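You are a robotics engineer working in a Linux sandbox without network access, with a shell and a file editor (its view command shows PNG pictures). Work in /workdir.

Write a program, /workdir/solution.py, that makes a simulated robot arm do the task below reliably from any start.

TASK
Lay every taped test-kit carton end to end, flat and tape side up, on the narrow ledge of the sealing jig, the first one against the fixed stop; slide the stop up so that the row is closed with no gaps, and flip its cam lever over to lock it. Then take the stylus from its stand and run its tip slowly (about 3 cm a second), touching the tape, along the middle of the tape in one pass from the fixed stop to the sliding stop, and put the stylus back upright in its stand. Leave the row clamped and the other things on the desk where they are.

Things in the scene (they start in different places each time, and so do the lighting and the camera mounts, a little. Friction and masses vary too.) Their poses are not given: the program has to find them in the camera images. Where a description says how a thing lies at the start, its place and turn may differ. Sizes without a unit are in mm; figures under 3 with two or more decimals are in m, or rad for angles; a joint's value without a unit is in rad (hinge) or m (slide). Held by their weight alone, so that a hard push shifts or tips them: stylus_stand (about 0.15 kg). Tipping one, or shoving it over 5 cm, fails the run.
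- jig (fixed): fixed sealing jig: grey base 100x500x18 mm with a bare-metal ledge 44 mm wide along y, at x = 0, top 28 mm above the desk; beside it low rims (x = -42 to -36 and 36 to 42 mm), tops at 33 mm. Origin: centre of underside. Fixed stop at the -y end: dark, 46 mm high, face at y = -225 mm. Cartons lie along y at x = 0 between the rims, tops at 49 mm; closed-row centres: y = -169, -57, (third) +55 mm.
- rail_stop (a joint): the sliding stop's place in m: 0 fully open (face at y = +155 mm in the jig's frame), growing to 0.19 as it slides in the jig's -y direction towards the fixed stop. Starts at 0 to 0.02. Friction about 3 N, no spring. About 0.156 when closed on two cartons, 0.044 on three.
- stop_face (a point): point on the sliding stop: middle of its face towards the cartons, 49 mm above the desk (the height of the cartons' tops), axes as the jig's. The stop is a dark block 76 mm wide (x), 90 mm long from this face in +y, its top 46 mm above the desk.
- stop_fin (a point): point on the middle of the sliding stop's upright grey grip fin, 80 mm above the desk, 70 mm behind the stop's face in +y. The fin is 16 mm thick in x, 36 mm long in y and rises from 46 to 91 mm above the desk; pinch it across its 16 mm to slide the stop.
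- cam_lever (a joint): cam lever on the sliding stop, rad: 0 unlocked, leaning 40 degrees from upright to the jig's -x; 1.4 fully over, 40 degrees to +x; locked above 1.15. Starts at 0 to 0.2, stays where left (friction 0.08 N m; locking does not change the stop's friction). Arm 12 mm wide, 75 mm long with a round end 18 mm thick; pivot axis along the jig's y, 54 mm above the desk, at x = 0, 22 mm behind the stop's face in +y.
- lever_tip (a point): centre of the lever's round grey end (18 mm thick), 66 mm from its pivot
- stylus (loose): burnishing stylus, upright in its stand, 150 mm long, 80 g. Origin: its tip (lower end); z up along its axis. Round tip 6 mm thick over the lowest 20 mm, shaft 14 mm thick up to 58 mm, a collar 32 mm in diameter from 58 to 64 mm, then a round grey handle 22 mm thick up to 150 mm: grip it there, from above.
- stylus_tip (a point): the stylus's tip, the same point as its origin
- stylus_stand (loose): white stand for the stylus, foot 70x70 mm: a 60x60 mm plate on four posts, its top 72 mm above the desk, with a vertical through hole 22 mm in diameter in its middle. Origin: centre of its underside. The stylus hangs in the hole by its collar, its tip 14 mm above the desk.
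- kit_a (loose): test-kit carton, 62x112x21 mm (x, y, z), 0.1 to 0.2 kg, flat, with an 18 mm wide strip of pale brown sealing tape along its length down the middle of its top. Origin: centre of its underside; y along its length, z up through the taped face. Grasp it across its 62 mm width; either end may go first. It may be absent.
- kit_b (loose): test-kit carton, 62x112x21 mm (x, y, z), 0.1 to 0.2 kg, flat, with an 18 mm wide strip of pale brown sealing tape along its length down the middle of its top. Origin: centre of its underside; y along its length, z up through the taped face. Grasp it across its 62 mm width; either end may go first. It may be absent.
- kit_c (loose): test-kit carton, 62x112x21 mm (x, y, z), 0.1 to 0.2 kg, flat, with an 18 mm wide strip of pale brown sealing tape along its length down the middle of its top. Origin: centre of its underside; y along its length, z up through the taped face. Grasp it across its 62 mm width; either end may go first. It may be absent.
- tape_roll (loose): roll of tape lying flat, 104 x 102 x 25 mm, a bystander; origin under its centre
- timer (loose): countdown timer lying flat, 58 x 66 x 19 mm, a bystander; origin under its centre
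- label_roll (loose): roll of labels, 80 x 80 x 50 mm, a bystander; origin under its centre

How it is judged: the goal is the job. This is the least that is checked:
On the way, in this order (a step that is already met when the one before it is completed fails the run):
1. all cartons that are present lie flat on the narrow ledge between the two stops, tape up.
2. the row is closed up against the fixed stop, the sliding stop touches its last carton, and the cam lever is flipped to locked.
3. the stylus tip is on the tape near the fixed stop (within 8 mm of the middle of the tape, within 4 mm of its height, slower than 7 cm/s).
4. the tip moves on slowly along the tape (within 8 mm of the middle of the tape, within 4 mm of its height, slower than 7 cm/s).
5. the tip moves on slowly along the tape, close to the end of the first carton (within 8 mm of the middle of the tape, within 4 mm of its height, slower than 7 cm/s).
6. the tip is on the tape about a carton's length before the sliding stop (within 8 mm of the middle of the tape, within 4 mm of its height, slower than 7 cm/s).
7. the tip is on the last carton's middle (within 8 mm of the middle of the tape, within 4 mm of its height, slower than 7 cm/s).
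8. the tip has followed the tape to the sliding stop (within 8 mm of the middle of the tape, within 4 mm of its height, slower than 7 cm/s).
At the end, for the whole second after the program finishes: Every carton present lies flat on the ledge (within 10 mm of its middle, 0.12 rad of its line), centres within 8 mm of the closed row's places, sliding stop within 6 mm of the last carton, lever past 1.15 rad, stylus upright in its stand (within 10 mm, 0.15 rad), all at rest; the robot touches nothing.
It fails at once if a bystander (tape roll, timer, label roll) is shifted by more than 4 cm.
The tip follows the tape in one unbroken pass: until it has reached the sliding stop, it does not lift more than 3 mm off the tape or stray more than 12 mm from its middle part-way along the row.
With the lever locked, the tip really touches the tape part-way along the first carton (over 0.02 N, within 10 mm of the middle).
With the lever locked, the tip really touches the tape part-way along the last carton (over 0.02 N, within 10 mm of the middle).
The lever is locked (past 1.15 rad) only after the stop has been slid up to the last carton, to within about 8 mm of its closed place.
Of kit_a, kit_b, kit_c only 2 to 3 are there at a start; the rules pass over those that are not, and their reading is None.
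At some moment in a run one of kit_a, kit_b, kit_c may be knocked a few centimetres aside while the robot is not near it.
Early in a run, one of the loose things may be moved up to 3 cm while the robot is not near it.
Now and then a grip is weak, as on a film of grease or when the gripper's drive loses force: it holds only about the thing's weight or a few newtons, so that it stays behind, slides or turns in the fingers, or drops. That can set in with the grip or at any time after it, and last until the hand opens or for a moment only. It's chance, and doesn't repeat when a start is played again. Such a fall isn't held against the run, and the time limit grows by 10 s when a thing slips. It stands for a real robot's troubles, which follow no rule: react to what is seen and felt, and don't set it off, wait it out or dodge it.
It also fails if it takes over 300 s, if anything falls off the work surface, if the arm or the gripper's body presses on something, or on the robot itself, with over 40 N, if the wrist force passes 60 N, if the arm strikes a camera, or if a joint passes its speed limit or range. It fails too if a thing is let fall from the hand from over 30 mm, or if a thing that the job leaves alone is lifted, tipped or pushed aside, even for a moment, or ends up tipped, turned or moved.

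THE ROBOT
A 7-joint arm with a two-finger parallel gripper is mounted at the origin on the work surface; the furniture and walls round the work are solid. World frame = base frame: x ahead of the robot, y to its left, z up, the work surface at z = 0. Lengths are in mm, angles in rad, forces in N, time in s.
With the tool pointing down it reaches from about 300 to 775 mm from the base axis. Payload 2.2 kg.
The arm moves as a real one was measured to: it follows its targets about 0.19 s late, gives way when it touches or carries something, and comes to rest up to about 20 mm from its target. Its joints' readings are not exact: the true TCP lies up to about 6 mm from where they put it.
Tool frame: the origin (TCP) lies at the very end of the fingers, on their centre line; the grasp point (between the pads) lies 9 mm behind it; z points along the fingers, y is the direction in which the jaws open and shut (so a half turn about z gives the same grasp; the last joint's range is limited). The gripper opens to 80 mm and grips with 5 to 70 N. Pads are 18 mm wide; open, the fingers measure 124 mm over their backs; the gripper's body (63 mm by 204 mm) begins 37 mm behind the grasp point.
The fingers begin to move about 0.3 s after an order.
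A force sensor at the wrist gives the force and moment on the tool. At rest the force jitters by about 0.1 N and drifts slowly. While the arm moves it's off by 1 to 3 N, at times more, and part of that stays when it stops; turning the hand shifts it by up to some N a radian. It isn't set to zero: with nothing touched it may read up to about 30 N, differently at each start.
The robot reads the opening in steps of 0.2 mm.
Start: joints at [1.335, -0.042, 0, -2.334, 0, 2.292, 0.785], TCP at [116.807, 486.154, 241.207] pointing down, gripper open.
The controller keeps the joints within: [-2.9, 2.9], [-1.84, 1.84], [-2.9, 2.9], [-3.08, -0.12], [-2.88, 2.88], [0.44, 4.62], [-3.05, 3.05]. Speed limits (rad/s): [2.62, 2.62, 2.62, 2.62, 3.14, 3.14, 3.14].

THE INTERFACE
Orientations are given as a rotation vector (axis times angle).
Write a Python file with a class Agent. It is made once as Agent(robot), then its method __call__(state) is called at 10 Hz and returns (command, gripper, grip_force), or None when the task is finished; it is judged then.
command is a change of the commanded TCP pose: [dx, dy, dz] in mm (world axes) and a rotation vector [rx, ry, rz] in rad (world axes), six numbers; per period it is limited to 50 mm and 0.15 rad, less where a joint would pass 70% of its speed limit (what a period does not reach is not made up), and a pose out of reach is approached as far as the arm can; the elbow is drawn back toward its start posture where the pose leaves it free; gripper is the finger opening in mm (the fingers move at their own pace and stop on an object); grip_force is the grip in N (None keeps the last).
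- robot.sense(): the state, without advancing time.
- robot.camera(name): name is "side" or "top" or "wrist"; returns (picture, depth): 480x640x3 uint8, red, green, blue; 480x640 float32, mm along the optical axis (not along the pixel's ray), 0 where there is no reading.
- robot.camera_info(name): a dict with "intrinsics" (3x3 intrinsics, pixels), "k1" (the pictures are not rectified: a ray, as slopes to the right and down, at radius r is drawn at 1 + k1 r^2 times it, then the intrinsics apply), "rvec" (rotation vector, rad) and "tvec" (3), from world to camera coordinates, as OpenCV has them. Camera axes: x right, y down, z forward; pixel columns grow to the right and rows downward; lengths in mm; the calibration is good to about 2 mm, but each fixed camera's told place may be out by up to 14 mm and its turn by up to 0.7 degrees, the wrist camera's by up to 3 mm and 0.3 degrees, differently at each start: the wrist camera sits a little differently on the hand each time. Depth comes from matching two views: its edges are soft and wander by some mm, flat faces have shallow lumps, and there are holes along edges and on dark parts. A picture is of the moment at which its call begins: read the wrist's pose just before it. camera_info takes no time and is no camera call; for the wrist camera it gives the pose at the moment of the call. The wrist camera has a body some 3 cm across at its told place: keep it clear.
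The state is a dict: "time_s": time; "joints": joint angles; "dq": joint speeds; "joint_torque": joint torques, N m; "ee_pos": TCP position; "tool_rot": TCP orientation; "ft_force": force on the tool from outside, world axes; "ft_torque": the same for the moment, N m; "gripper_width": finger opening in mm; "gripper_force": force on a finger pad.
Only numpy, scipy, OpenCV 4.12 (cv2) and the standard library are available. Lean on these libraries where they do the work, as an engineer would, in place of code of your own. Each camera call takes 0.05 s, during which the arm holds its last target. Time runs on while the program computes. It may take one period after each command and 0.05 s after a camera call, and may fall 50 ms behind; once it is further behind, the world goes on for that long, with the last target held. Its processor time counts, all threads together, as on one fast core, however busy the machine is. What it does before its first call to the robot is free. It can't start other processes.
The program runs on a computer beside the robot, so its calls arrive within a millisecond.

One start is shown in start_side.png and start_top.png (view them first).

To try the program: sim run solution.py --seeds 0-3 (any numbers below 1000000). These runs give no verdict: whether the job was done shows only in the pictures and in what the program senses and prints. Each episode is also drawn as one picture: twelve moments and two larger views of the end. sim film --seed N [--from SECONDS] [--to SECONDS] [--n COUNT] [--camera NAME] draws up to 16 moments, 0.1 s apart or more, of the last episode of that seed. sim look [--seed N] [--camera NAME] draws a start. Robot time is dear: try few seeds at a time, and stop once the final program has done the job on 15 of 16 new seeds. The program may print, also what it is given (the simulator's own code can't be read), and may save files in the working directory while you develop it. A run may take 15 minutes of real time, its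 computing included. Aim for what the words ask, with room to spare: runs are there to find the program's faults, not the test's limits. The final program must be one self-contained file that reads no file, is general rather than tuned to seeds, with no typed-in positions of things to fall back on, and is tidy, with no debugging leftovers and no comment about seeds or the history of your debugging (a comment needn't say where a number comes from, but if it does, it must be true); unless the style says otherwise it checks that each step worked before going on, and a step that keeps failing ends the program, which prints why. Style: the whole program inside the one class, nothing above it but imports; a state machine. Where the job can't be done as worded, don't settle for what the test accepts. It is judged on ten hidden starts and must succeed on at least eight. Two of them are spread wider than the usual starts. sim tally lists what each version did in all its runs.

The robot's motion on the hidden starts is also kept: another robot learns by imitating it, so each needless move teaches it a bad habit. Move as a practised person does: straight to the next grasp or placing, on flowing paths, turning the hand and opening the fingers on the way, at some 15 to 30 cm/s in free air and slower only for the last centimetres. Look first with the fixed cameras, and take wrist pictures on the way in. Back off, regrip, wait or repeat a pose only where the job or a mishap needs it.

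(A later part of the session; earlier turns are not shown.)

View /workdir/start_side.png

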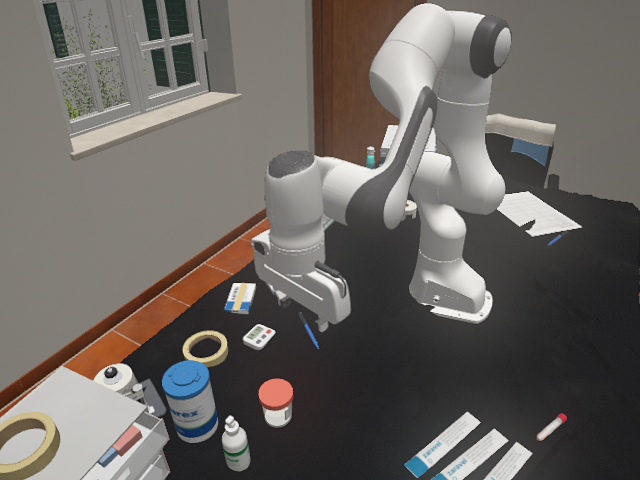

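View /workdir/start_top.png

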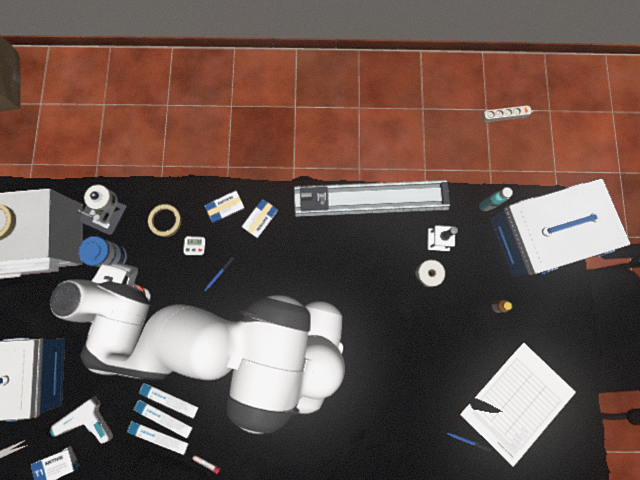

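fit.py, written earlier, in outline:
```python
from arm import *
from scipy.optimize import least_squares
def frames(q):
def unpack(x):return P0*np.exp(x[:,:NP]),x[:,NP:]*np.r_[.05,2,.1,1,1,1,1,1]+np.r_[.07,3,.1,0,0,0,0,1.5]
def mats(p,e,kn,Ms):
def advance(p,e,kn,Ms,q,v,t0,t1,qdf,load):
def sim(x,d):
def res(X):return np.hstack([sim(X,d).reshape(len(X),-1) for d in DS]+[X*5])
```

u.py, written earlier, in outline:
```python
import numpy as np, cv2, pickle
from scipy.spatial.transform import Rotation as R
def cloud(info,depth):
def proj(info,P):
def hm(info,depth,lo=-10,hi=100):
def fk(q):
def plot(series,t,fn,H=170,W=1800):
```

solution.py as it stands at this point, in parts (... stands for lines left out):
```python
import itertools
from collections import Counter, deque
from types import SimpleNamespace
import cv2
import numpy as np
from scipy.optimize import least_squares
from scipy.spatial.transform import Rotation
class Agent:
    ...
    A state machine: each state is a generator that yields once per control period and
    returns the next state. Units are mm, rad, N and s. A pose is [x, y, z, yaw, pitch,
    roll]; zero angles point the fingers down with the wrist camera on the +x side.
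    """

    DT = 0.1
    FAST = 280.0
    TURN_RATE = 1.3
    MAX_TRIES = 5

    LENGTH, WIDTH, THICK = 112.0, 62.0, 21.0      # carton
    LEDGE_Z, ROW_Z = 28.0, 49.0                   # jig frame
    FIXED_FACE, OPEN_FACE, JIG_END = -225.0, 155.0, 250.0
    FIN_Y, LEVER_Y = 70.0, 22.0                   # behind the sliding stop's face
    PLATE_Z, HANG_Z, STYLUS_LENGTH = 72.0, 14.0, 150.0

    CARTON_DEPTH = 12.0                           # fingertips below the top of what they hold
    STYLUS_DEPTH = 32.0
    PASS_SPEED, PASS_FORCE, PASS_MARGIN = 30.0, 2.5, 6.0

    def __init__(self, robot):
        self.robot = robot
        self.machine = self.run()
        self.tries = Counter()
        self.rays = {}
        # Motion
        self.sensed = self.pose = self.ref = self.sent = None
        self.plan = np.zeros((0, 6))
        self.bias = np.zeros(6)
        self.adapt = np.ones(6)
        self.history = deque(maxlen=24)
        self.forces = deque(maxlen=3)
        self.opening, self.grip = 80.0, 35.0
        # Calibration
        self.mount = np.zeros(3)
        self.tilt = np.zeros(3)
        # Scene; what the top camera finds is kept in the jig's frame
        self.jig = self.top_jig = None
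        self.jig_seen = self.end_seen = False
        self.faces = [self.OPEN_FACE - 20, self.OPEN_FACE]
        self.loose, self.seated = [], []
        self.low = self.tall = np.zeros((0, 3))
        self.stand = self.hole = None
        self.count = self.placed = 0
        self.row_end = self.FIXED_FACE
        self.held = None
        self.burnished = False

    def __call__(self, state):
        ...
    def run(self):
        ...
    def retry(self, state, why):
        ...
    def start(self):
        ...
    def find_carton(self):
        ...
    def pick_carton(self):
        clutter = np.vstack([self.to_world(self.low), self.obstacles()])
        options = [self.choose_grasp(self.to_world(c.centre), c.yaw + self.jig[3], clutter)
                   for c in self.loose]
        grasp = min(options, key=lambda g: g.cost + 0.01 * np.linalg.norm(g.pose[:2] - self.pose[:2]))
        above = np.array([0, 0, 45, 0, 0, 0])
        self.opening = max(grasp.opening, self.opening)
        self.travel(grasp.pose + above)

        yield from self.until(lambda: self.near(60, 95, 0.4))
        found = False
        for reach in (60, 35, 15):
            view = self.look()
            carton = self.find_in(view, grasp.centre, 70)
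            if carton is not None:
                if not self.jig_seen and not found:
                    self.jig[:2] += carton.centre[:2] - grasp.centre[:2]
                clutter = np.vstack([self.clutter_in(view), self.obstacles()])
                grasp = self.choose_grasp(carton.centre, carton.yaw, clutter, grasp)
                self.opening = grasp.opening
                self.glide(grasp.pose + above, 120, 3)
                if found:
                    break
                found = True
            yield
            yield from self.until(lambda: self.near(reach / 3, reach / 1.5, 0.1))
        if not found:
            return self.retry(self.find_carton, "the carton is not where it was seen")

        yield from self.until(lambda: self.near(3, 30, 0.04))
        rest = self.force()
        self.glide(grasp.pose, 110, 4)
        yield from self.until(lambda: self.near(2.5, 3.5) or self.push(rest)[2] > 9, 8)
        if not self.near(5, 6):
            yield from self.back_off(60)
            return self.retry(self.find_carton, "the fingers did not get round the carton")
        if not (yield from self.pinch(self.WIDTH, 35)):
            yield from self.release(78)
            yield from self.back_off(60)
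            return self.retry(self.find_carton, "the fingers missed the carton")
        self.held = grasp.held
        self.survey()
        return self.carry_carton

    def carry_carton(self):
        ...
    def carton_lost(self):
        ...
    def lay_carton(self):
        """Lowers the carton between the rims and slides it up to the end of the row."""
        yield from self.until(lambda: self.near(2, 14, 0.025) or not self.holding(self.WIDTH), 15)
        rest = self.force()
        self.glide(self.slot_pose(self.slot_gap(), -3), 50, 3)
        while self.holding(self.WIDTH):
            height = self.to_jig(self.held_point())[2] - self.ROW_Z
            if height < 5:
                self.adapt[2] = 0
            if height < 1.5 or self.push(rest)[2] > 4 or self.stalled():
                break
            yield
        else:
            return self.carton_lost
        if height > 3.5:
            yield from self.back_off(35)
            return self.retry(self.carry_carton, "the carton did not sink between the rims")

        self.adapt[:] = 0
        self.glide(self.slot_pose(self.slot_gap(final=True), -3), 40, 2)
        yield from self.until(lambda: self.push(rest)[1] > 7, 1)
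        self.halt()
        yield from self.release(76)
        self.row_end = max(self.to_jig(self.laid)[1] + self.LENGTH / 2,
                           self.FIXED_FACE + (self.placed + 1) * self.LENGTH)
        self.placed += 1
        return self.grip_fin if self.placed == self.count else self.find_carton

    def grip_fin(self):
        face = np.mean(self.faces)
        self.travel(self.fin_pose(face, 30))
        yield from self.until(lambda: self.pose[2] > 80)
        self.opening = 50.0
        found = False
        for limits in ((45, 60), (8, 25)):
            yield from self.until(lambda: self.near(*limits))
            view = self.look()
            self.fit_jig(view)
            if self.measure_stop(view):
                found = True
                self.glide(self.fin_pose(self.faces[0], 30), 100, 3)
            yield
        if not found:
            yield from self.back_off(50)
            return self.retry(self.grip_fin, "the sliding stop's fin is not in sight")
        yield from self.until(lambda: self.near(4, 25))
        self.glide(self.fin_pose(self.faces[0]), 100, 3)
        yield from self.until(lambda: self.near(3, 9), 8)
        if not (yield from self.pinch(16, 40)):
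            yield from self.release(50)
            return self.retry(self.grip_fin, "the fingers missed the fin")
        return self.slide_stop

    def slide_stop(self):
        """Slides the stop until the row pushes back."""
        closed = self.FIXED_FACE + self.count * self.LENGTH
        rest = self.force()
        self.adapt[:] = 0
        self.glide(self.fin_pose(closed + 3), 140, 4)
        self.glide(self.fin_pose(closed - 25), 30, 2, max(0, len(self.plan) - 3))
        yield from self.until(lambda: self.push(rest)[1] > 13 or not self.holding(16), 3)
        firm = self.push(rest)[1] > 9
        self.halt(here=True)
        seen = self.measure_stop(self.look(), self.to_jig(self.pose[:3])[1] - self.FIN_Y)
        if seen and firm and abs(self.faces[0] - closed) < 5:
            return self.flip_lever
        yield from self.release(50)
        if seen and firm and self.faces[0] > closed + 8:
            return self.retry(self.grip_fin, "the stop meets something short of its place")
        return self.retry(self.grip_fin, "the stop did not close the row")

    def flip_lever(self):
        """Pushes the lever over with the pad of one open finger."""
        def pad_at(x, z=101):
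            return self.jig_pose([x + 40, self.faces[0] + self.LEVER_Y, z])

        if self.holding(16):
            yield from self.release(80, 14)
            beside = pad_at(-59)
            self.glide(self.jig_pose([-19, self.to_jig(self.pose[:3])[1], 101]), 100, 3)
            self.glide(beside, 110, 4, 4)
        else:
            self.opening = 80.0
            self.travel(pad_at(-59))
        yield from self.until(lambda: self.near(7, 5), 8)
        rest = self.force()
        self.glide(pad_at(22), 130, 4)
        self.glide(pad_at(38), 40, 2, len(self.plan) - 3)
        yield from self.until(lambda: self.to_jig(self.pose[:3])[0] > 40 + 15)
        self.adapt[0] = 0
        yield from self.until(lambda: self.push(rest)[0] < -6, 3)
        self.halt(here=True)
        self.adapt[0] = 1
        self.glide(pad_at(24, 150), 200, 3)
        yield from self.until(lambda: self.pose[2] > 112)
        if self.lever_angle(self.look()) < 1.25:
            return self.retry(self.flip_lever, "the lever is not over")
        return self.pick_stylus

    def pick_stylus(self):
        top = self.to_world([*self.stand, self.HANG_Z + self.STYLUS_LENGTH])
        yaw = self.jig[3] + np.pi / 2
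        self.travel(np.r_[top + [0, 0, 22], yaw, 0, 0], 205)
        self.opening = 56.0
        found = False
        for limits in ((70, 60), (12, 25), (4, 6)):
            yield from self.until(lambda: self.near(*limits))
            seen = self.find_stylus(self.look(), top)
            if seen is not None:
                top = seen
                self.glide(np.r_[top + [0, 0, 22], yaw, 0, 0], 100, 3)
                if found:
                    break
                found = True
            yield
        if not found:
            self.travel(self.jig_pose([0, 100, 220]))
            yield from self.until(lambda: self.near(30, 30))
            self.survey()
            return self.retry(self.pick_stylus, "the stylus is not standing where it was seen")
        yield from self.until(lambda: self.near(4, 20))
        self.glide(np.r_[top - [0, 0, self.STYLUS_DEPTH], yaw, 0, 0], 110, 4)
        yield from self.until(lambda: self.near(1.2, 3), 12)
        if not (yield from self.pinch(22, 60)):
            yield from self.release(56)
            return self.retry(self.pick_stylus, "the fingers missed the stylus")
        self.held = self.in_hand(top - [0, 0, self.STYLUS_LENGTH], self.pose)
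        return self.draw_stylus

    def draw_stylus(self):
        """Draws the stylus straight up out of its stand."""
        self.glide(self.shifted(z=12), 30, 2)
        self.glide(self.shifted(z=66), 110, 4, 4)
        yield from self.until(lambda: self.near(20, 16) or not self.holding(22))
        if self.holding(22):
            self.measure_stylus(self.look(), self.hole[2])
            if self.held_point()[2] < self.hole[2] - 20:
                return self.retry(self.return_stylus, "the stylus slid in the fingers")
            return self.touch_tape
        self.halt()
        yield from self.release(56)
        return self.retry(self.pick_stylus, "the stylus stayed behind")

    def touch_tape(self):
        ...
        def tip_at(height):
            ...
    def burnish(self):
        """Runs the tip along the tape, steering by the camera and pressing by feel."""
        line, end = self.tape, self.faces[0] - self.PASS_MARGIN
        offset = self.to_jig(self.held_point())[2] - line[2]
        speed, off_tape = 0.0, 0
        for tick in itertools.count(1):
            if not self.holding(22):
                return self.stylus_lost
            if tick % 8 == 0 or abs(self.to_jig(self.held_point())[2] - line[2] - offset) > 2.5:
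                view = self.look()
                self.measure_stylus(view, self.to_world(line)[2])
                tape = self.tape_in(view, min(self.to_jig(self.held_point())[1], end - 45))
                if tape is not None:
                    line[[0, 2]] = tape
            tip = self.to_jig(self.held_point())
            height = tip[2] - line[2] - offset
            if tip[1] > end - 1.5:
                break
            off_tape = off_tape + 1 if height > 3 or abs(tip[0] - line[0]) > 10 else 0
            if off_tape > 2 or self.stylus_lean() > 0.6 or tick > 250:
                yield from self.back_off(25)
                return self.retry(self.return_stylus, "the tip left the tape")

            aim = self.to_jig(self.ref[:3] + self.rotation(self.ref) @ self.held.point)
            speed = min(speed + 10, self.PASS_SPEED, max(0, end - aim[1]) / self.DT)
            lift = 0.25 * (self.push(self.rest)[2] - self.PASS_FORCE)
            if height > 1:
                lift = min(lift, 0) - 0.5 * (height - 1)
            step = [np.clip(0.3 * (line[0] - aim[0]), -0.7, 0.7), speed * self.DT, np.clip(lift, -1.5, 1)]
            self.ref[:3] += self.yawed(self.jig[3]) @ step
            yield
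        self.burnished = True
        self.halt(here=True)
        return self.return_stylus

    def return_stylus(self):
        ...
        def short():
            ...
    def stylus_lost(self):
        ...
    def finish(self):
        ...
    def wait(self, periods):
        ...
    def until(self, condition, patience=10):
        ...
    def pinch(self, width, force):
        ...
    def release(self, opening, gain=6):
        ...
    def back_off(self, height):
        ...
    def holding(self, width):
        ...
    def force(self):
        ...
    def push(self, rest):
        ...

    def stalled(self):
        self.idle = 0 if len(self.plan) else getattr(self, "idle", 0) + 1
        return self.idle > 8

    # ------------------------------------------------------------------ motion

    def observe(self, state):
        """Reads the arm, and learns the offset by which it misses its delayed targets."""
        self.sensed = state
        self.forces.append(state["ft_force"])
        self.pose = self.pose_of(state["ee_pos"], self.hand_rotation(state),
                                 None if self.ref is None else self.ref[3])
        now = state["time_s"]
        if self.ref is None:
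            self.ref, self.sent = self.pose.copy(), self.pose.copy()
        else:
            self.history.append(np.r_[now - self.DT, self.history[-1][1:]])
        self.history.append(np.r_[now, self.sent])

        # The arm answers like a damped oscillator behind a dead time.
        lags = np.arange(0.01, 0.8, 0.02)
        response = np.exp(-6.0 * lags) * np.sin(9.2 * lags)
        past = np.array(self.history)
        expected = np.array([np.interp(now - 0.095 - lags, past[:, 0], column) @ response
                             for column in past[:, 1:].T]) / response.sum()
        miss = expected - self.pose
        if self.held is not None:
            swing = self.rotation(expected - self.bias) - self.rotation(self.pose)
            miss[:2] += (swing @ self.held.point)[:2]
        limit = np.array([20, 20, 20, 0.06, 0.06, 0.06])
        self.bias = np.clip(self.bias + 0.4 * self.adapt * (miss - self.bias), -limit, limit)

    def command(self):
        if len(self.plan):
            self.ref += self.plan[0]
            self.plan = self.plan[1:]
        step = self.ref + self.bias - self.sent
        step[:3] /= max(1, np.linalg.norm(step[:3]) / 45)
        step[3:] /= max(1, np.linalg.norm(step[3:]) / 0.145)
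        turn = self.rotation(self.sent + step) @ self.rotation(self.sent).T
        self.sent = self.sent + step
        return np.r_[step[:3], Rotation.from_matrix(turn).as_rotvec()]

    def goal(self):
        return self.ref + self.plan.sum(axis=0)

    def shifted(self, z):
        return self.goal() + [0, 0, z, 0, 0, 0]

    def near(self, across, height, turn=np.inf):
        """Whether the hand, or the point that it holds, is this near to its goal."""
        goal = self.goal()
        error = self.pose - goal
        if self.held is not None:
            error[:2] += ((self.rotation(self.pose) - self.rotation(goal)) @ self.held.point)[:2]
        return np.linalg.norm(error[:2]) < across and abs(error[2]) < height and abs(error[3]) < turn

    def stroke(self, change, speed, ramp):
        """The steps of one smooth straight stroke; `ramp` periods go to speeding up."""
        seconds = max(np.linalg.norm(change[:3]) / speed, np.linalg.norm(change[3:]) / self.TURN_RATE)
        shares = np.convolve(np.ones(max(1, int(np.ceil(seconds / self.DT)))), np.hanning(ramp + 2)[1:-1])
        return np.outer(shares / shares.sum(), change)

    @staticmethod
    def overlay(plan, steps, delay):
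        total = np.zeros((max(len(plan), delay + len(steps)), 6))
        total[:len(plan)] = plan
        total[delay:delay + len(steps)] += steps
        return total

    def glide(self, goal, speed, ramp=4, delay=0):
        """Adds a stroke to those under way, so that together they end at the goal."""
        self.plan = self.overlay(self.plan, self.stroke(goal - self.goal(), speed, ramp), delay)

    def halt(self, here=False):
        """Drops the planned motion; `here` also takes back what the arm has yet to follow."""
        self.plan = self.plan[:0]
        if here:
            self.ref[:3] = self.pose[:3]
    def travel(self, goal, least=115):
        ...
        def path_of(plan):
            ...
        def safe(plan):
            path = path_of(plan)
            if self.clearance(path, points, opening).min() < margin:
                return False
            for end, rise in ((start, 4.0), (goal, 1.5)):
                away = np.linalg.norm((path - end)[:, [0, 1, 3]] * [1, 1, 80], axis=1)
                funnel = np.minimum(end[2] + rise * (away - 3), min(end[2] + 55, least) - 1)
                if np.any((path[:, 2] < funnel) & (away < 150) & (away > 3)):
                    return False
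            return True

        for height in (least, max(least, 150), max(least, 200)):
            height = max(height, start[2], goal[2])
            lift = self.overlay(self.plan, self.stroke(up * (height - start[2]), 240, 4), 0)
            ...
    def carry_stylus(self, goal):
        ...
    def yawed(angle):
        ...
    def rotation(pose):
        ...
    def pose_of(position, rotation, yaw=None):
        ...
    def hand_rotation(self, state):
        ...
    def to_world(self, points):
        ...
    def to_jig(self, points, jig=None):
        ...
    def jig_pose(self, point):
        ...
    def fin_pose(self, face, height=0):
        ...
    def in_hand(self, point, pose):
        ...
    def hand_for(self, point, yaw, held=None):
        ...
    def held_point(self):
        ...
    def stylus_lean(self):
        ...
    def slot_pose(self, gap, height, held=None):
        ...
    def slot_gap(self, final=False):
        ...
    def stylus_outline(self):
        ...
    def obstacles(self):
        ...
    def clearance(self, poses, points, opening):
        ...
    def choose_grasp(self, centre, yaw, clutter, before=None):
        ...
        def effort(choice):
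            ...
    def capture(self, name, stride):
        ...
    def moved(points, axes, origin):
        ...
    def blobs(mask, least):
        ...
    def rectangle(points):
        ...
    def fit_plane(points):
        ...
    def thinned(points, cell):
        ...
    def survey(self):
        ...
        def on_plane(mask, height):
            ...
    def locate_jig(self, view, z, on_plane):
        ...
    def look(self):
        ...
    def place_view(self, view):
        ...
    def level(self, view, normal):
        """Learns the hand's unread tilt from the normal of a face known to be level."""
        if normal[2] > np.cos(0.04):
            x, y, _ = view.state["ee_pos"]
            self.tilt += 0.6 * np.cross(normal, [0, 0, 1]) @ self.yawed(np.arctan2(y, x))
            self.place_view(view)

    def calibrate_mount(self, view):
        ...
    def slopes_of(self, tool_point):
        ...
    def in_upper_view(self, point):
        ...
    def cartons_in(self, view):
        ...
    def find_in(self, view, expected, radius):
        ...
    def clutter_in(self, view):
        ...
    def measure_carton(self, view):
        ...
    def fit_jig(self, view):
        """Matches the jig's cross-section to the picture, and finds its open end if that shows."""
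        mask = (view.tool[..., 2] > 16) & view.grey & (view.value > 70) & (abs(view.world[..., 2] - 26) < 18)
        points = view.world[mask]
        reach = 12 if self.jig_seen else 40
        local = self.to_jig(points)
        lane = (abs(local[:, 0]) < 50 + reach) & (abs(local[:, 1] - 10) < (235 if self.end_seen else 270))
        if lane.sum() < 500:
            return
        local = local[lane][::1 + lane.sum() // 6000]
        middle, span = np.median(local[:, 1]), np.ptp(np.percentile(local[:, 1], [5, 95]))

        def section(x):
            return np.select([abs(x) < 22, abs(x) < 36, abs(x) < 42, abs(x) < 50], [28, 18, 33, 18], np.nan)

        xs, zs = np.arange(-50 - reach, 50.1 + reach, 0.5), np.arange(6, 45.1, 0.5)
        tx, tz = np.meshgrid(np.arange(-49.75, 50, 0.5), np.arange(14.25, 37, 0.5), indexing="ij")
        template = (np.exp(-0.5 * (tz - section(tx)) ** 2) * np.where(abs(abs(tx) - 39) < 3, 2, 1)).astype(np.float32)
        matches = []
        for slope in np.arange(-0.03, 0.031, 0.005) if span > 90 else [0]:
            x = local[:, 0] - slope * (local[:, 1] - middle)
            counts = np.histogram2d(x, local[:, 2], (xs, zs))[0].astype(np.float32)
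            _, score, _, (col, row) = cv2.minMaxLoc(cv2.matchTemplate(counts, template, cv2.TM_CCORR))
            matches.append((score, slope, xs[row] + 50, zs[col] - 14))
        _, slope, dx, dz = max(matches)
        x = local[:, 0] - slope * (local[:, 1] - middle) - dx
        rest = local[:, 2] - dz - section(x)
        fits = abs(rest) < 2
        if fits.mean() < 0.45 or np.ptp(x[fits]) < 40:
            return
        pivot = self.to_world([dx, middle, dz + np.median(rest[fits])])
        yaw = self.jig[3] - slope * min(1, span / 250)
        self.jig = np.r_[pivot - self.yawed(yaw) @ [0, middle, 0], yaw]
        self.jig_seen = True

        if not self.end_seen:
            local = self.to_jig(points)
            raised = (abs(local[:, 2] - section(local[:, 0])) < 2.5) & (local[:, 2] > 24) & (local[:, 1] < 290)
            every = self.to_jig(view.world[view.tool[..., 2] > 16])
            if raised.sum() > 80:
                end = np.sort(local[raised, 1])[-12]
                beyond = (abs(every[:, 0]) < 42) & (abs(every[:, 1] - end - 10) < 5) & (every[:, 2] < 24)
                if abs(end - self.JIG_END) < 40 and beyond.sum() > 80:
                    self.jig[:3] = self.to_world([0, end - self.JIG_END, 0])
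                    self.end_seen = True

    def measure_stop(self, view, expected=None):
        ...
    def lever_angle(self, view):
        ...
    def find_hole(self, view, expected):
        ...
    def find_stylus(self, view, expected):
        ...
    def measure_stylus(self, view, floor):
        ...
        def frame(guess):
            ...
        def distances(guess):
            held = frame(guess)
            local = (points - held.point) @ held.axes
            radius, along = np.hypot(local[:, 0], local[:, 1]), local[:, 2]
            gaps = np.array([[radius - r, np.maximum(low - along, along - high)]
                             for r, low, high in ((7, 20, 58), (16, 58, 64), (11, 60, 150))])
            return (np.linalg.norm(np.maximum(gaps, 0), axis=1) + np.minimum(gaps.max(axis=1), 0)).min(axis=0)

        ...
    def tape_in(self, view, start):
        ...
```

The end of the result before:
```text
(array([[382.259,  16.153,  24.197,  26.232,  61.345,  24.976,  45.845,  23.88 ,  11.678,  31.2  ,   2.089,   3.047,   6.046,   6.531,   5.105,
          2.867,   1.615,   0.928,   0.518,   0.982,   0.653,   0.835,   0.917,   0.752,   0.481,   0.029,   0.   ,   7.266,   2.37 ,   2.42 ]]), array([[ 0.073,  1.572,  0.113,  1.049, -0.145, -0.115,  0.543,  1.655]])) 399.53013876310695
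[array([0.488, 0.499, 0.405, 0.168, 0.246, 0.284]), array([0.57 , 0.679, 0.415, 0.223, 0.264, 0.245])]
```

```bash
cd /workdir; python3 - <<'E'
s=open('solution.py').read()
a=s.index("    def observe(self, state):");b=s.index("    def goal(self):")
s=s[:a]+'''    def observe(self, state):
        """Reads the arm and compares it with where its reference was a dead time ago."""
        self.sensed = state
        self.forces.append(state["ft_force"])
        self.pose = self.pose_of(state["ee_pos"], self.hand_rotation(state),
                                 None if self.ref is None else self.ref[3])
        now = state["time_s"]
        if self.ref is None:
            self.ref, self.sent = self.pose.copy(), self.pose.copy()
        else:
            self.history.append(np.r_[now - self.DT, self.history[-1][1:]])
        self.history.append(np.r_[now, self.ref])
        past = np.array(self.history)
        expected = np.array([np.interp(now - self.DEAD_TIME, past[:, 0], column) for column in past[:, 1:].T])
        self.miss = expected - self.pose
        if self.held is not None:
            self.miss[:2] += ((self.rotation(expected) - self.rotation(self.pose)) @ self.held.point)[:2]
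        limit = np.array([14, 14, 14, 0.05, 0.05, 0.05])
        self.bias = np.clip(self.bias + self.KI * self.adapt * self.miss, -limit, limit)

    def command(self):
        """Advances the reference; the target leads it by what the arm needs to follow."""
        step, coming = np.vstack([self.plan[:2], np.zeros((2, 6))])[:2]
        self.plan = self.plan[1:]
        self.ref = self.ref + step
        change = self.ref + self.bias + self.lead(step, coming) - self.sent
        change[:3] /= max(1, np.linalg.norm(change[:3]) / 48)
        change[3:] /= max(1, np.linalg.norm(change[3:]) / 0.145)
        turn = self.rotation(self.sent + change) @ self.rotation(self.sent).T
        self.sent = self.sent + change
        return np.r_[change[:3], Rotation.from_matrix(turn).as_rotvec()]

    def lead(self, step, coming):
        """The stretch of the arm's springs that overcomes its inertia, damping and friction."""
        joints = self.sensed["joints"]
        frame, axes, origins = np.eye(4), [], []
        for (a, d, twist), angle in zip(self.LINKS, joints):
            link = np.eye(4)
            link[:3, :3] = Rotation.from_euler("XZ", [twist * np.pi / 2, angle]).as_matrix()
            link[:3, 3] = np.array([a, 0, 0]) + d * link[:3, 2]
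            frame = frame @ link
            axes.append(frame[:3, 2])
            origins.append(frame[:3, 3])
        axes, origins = np.array(axes), np.array(origins)

        def jacobian(point, count=7):
            return np.vstack([np.cross(axes, point - origins).T, axes.T]) * (np.arange(7) < count)

        flange, tcp = (jacobian(origins[6] + reach * axes[6]) for reach in (0.107, 0.2194))
        stiffness = flange.T * self.HAND_STIFFNESS @ flange + np.diag(self.JOINT_STIFFNESS)
        damping = flange.T * self.HAND_DAMPING @ flange + np.diag(self.JOINT_DAMPING)
        lumps = (jacobian(origins[3], 3), jacobian(origins[4], 4), flange)
        inertia = 0.03 * np.eye(7) + sum(m * j[:3].T @ j[:3] for m, j in zip(self.MASSES, lumps))

        # From changes of the pose to a twist in metres, then to the joints.
        to_twist = np.diag([1e-3, 1e-3, 1e-3, 0, 0, 0])
        to_twist[3:, 3:] = self.yawed(self.ref[3])[:, ::-1]
        inverse = np.linalg.pinv(tcp)
        to_joints = inverse @ to_twist
        elbow = -0.1 * joints[2] * (np.eye(7) - inverse @ tcp)[:, 2]
        motion = to_joints @ (step + coming) / 2 + elbow
        wanted = motion + to_joints @ (self.KS * self.adapt * self.miss)
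        self.rubbing += (np.sign(wanted) - self.rubbing) * (1 - np.exp(-(wanted / self.KW) ** 2))
        torque = (inertia @ to_joints @ (coming - step) / self.DT ** 2 * self.KA + damping @ motion / self.DT
                  + self.KF * self.JOINT_FRICTION * self.rubbing)
        return np.linalg.solve(to_twist, tcp @ np.linalg.solve(stiffness, torque))

'''+s[b:]
s=s.replace('''    LENGTH, WIDTH, THICK =''','''    # The arm in SI units: its links (offset, length, twist in quarter turns) and a
    # spring-damper model fitted to its recorded motion.
    LINKS = ((0, 0.333, 0), (0, 0, -1), (0, 0.316, 1), (0.0825, 0, 1), (-0.0825, 0.384, -1), (0, 0, 1), (0.088, 0, 1))
    HAND_STIFFNESS, HAND_DAMPING = np.repeat([382, 16], 3), np.repeat([31, 2.1], 3)
    JOINT_STIFFNESS = np.array([24, 26, 61, 25, 46, 24, 11.7])
    JOINT_DAMPING = np.array([3.0, 6.0, 6.5, 5.1, 2.9, 1.6, 0.93])
    JOINT_FRICTION = np.array([0.52, 0.98, 0.65, 0.84, 0.92, 0.75, 0.48])
    MASSES = (7.3, 2.4, 2.4)
    DEAD_TIME = 0.075
    KI, KS, KW, KA, KF = 0.15, 0.3, 0.002, 1.0, 0.85

    LENGTH, WIDTH, THICK =''')
s=s.replace("self.history = deque(maxlen=24)","self.miss = np.zeros(6)\n        self.rubbing = np.zeros(7)\n        self.history = deque(maxlen=6)").replace("TURN_RATE = 1.3","TURN_RATE = 1.15")
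open('solution.py','w').write(s)
E
cat > tune.py <<'E'
from fit import *
import sys,itertools
from solution import Agent
X=np.load('d/x.npy')
class A(Agent):
    def run(s):
        s.marks=[];s.cam=False;s.slow=[]
        for g,lo,load in (([372,266,55,2.45],45,1.5),([490,-320,60,1.65],22,0),([436,416,55,.25],45,1.5),([482,-205,60,1.65],22,0),([464,70,104,1.65],30,0),([302,-358,186,1.65],54,.8)):
            g=np.r_[g,0,0.];z=s.goal()[2];h=max(150,z,g[2]+15)
            s.glide(s.shifted(h-z),240,4);s.glide(np.r_[g[:2],h,g[3:]],280,5,3);s.glide(g,170,5,len(s.plan)-8)
            yield from s.until(lambda:s.near(50,70));s.cam=True;g[:2]+=[5,-4];s.glide(g,120,3);yield
            yield from s.until(lambda:s.near(10,30));s.cam=True;yield
            yield from s.until(lambda:s.near(3,25));s.glide(s.shifted(-lo),100,4)
            yield from s.until(lambda:s.near(99,6));s.marks.append(s.pose-s.goal())
            for _ in range(8):
                yield;s.slow.append(s.miss)
            s.load=load
        s.glide(s.shifted(78),110,5)
        while len(s.plan):
            yield;s.slow.append(s.miss)
def trial(par,seed):
    rng=np.random.default_rng(seed);x=X.copy()
    if seed:x[:NP]+=rng.normal(0,.05,NP);x[18:25]+=rng.normal(0,.2,7)
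    p,e=unpack(x[None]);a=A(None);a.load=0;a.__dict__.update(par)
    q=Q0[None].copy();v=q*0;qd=Q0.copy();cp,cR=kin(Q0)[:2];t=0;kt=[0];kv=[qd];L=[]
    while True:
        kn=kin(q[0]);st=dict(time_s=t,joints=q[0],ee_pos=kn[0]*1000,tool_rot=R.from_matrix(kn[1]).as_rotvec(),ft_force=np.zeros(3),gripper_width=80)
        a.cam=False;r=a(st)
        if r is None:break
        L.append(np.r_[t,a.miss,r[0],a.pose])
        cp=cp+r[0][:3]/1000;cR=R.from_rotvec(r[0][3:]).as_matrix()@cR;t1=t+.1+.05*a.cam
        kt+=[t1-.1,t1];kv+=[qd];qd=ik(qd,cp,cR);kv+=[qd];K=np.array(kv[-8:])
        q,v=advance(p,e,kn,frames(q[0]),q,v,t,t1,lambda tt:np.array([np.interp(tt,kt[-8:],K[:,j]) for j in range(7)]).T,a.load);t=t1
    return np.array(L),np.array(a.marks),np.array(a.slow)
def score(par):
    o=[trial(par,s) for s in range(4)];m=np.vstack([x[1] for x in o]);sl=np.vstack([x[2] for x in o]);L=np.vstack([x[0] for x in o])
    rms=lambda a:np.sqrt((a**2).mean())
    return par,np.array([np.mean([x[0][-1,0] for x in o]),rms(m[:,:2]),abs(m[:,:2]).max(),rms(sl[:,:3]),abs(sl[:,:3]).max(),rms(sl[:,3:])*1000,rms(L[:,1:4]),rms(np.diff(L[:,7:10],2,axis=0))])
if __name__=='__main__':
    from multiprocessing import Pool
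    c=eval(sys.argv[1])
    for r in Pool(4).map(score,c):print(*r)
    L=trial(c[0],1)[0];plot([('miss',L[:,1:4]),('rot',L[:,4:7]),('cmd',L[:,7:10]),('cmdr',L[:,10:13]),('v',np.gradient(L[:,13:16],L[:,0],axis=0))],L[:,0],'m.png')
E
OMP_NUM_THREADS=1 python3 tune.py "[{}]+[{k:v} for k,vs in dict(KI=(.08,.25,.35),KS=(0,.15,.6),KW=(.001,.004,.008),KA=(0,.6),KF=(0,.6,1),DEAD_TIME=(.05,.09,.11)).items() for v in vs]"
```

View /workdir/m.png

```text
{} [26.55   1.023  2.372  0.766  2.957  2.564  1.888  5.393]
{'KI': 0.08} [26.65   1.105  2.538  0.993  3.02   2.988  1.896  5.478]
{'KI': 0.25} [26.675  0.865  2.214  0.865  2.364  2.303  1.972  5.15 ]
{'KI': 0.35} [27.6    1.192  2.901  1.097  3.709  2.271  2.049  5.12 ]
{'KS': 0} [26.525  0.99   2.402  0.834  3.448  2.708  1.973  6.081]
{'KS': 0.15} [26.55   0.99   2.385  0.779  3.203  2.543  1.917  5.77 ]
{'KS': 0.6} [26.675  0.998  2.36   0.77   2.761  2.56   1.851  4.877]
{'KW': 0.001} [26.525  0.998  2.372  0.735  2.797  2.478  1.845  5.16 ]
{'KW': 0.004} [26.55   1.002  2.437  0.824  3.471  2.488  1.948  5.659]
{'KW': 0.008} [26.75   0.998  2.309  0.96   4.369  2.627  2.098  5.434]
{'KA': 0} [28.825  2.459  5.882  2.004  6.982  3.513  4.26   4.247]
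{'KA': 0.6} [26.65   1.504  3.584  1.121  3.652  2.901  2.548  4.497]
{'KF': 0} [28.325  1.823  5.126  1.9    8.281  6.377  3.798  3.947]
{'KF': 0.6} [27.025  1.26   3.181  0.998  4.29   3.227  2.251  4.929]
{'KF': 1} [26.45   0.972  2.302  0.753  3.017  2.64   1.841  5.605]
{'DEAD_TIME': 0.05} [28.6    1.253  3.525  1.363  4.123  2.585  2.715  5.189]
{'DEAD_TIME': 0.09} [28.05   0.849  2.196  0.589  3.015  2.525  2.14   5.786]
{'DEAD_TIME': 0.11} [30.4    0.548  1.794  0.705  3.218  2.069  3.169  5.912]
```

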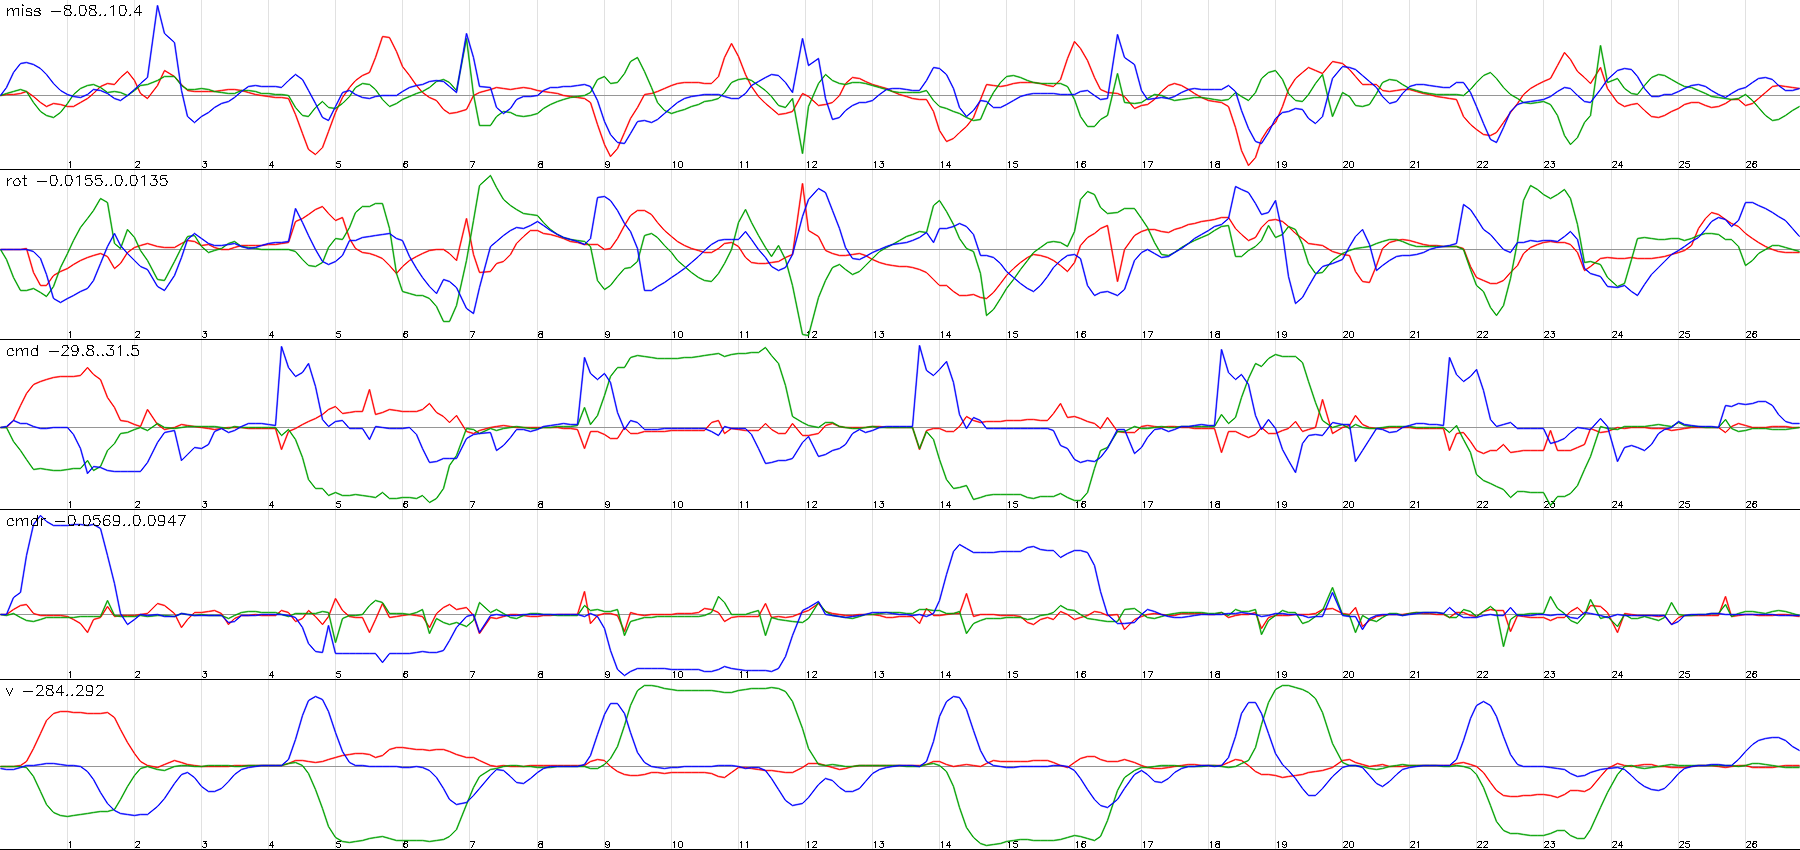

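```bash
cd /workdir; cat > ed.py <<'E'
class Ed:
    def __init__(s): s.t=open('solution.py').read()
    def r(s,a,b):
        assert s.t.count(a)==1,(s.t.count(a),a); s.t=s.t.replace(a,b)
    def between(s,a,b,new):
        assert s.t.count(a)==1,(s.t.count(a),a); i=s.t.index(a);j=s.t.index(b,i);s.t=s.t[:i]+new+s.t[j:]
    def save(s): open('solution.py','w').write(s.t)
E
python3 - <<'E'
from ed import *
e=Ed()
e.r("    DEAD_TIME = 0.075\n    KI, KS, KW, KA, KF = 0.15, 0.3, 0.002, 1.0, 0.85\n","    DEAD_TIME = 0.08\n")
e.r("""        self.bias = np.clip(self.bias + self.KI * self.adapt * self.miss, -limit, limit)""",
"""        self.bias = np.clip(self.bias + 0.18 * self.adapt * np.clip(self.miss, -limit / 4, limit / 4), -limit, limit)""")
e.r("self.KS *","0.5 *");e.r("self.KW","0.0015");e.r(" * self.KA","");e.r("self.KF *","0.9 *")
e.r("""        return np.linalg.solve(to_twist,""","""        torque[3] -= 0.5 * abs(motion[3]) / self.DT           # the elbow drags more one way
        return np.linalg.solve(to_twist,""")
e.r("240, 4), 0)","240, 5), 0)")
e.r("self.tilt += 0.6","self.tilt += 0.8")
e.r("        self.jig_seen = self.end_seen = False\n","        self.jig_seen = self.end_seen = False\n        self.doubt = np.diag([20, 0.007, 0.015]) ** 2   # of the jig's x and yaw and the hand's yaw\n")
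e.between("        for slope in np.arange(-0.03","            x = local[:, 0] - slope","""        for slope in np.arange(-0.024, 0.025, 0.004) * (1 if self.jig_seen else 2):
""")
e.r("lane.sum() // 6000","lane.sum() // 4000")
e.between("        pivot = self.to_world([dx, middle","        if not self.end_seen:","""
        # A Kalman step shares the misfit among the jig's x, its yaw and the hand's unread yaw.
        hand = self.to_jig(view.state["ee_pos"])
        gains = np.array([[1, middle, middle - hand[1]], [0, 1, 1]])
        noise = np.diag([0.5, 0.002 + 0.5 / span]) ** 2 * (1 + 2000 / lane.sum()) ** 2
        self.doubt += np.diag([0.6, 0.001, 0.001]) ** 2
        kalman = self.doubt @ gains.T @ np.linalg.inv(gains @ self.doubt @ gains.T + noise)
        shift, jig_turn, hand_turn = kalman @ [dx, slope]
        self.doubt -= kalman @ gains @ self.doubt
        offsets = np.c_[local[fits, :2] - hand[:2], np.ones(fits.sum())]
        rise_x, rise_y, height = np.linalg.lstsq(offsets, rest[fits], rcond=None)[0]
        self.tilt[2] += hand_turn
        if span > 40 and np.ptp(x[fits]) > 65 and lane.sum() > 2000:
            self.level(view, self.yawed(self.jig[3]) @ [-rise_x, -rise_y, 1] / np.linalg.norm([rise_x, rise_y, 1]))
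        else:
            height = np.median(rest[fits])
        self.jig = np.r_[self.to_world([shift, 0, dz + height]), self.jig[3] - jig_turn]
        self.jig_seen = True
        self.place_view(view)

""")
e.r("            local = self.to_jig(points)\n            raised","            local = self.to_jig(view.world[mask])\n            raised")
e.r("        points = view.world[mask]\n        reach","        reach");e.r("local = self.to_jig(points)\n        lane = (abs(local[:, 0]) < 50","local = self.to_jig(view.world[mask])\n        lane = (abs(local[:, 0]) < 50")
e.between("    def flip_lever(self):","    def pick_stylus",'''    def flip_lever(self):
        """Rolls the lever's knob over its arc with the pad of one open finger."""
        def pad_at(lean, back=0, up=0):
            x, z = 66 * np.sin(lean) - 9 - back, 54 + 66 * np.cos(lean) - 9 + 6 * lean + up
            return self.jig_pose([x + 40, self.faces[0] + self.LEVER_Y, z])

        beside = pad_at(-0.7, back=7)
        if self.holding(16):
            yield from self.release(80, 14)
            clear = beside + np.r_[self.yawed(self.jig[3]) @ [0, 45, 0], 0, 0, 0]
            self.glide(clear, 80, 3)
            self.glide(beside, 120, 4, 3)
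        else:
            self.opening = 80.0
            self.travel(beside)
        yield from self.until(lambda: self.near(4, 4), 8)
        rest = self.force()
        shares = np.cumsum(self.stroke(np.ones(6), 1.7, 6)[:, 0])
        arc = [pad_at(-0.7 + 1.42 * share, back=7 * (1 - share) ** 4) for share in shares]
        self.plan = self.overlay(self.plan, np.diff([self.goal()] + arc, axis=0), 0)
        self.glide(pad_at(0.72, back=-6), 20, 2, len(self.plan) - 2)
        self.adapt[:3] = 0
        yield from self.until(lambda: self.push(rest)[0] < (-5 if len(self.plan) < 7 else -15), 2)
        self.halt(here=True)
        self.adapt[:] = 1
        self.glide(pad_at(0.7, back=12, up=50), 200, 3)
        yield from self.until(lambda: self.pose[2] > 116)
        if self.lever_angle(self.look()) < 1.25:
            return self.retry(self.flip_lever, "the lever is not over")
        return self.pick_stylus

''')
e.r("((7, 20, 58), (16, 58, 64), (11, 60, 150))","((16, 45, 64), (11, 60, 150))")
e.r("self.pinch(22, 60)","self.pinch(22, 70)");e.r("30.0, 2.5, 6.0","30.0, 2.0, 6.0")
e.r("""            step = [np.clip(0.3 * (line[0] - aim[0]), -0.7, 0.7), speed * self.DT, np.clip(lift, -1.5, 1)]
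            self.ref[:3] += self.yawed(self.jig[3]) @ step
""","""            step = [np.clip(0.3 * (line[0] - aim[0]), -0.7, 0.7), speed * self.DT, 0]
            self.plan = np.tile(np.r_[self.yawed(self.jig[3]) @ step, 0, 0, 0], (2, 1))
            self.ref[2] += np.clip(lift, -1.5, 1)
""")
e.r("self.slot_pose(self.slot_gap(), -3), 50, 3","self.slot_pose(self.slot_gap(), -1.5), 50, 4")
e.r("self.slot_pose(self.slot_gap(final=True), -3)","self.slot_pose(self.slot_gap(final=True), -1.5)")
e.r("self.near(2.5, 3.5) or","self.near(2.5, 6) or");e.r("self.near(5, 6)","self.near(5, 7)")
e.r("self.opening = 50.0","self.opening = 44.0");e.t=e.t.replace("release(50)","release(44)").replace("release(56)","release(50)");e.r("self.opening = 56.0","self.opening = 50.0")
e.save()
E
cat > a5.py <<'E'
from u import *
from solution import Agent
log,pics=load('first')
class Fake:
    def sense(s): return s.p[1]
    def camera_info(s,n): return s.p[2]
    def camera(s,n): return s.p[3:]
f=Fake();a=Agent(f);a.mount=np.array([.53,1.98,0]);a.tilt=np.array([.01,.0065,0]);a.jig=np.array([480.52,-144.58,0,.07175])
for k in (6,7,8,9,10,11,17,18,19,20):
    f.p=pics[k];a.fit_jig(a.look());print(k,a.jig*[1,1,1,1000],a.tilt*1000,a.end_seen)
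rect=a.rectangle
def sp(p):r=rect(p);print('  rect',r);return r
a.rectangle=sp
for k in (23,24,25):
    f.p=pics[k];print(a.find_stylus(a.look(),np.array([312,-361,164.])),a.hole,a.tilt)
a.opening=0
for k in (26,27,28,29):
    f.p=pics[k];a.sensed=f.p[1];a.measure_stylus(a.look(),74 if k==26 else 50);print(a.held.point)
E
python3 a5.py;  OMP_NUM_THREADS=1 python3 tune.py "[{}]"
```

```text
6 [ 479.666 -152.746    1.229   73.737] [10.     6.5   -8.845] True
7 [ 477.322 -152.919    2.245   67.401] [ 16.058   8.791 -15.35 ] True
8 [ 477.594 -152.9      2.178   67.875] [ 15.279   9.436 -14.984] True
9 [ 477.594 -152.9      2.036   67.875] [ 17.222  10.139 -14.984] True
10 [ 477.39  -152.914    2.053   68.003] [ 19.209   9.566 -16.381] True
11 [ 477.752 -152.89     2.072   68.222] [ 17.681  10.071 -17.135] True
17 [ 478.086 -152.867    1.753   67.115] [ 15.342   9.444 -17.39 ] True
18 [ 478.086 -152.867    1.859   67.115] [ 14.302   9.507 -17.39 ] True
19 [ 478.294 -152.853    1.424   66.252] [ 14.515   9.184 -18.615] True
20 [ 478.472 -152.841    1.478   65.673] [ 12.666   8.019 -18.878] True
  rect (array([ 304.809, -375.698]), 91.82958984375, 62.959659576416016, np.float64(1.5226165468820552))
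None None [ 0.017  0.012 -0.019]
  rect (array([ 309.44 , -371.393]), 82.27852630615234, 71.51168823242188, np.float64(1.5075114966532892))
[ 302.112 -358.412  165.266] [ 302.112 -358.412   73.266] [ 0.019  0.011 -0.019]
  rect (array([ 311.67 , -366.082]), 75.47146606445312, 73.76210021972656, np.float64(3.108249077793674))
[ 302.015 -358.374  165.277] [ 302.015 -358.374   73.277] [ 0.019  0.012 -0.019]
[  0.976  -0.891 117.85 ]
[  0.87   -0.952 117.779]
[  1.135  -0.339 117.824]
[ -1.17   -2.353 117.859]
{} [26.625  0.911  2.143  0.628  2.744  2.314  1.809  5.006]
```

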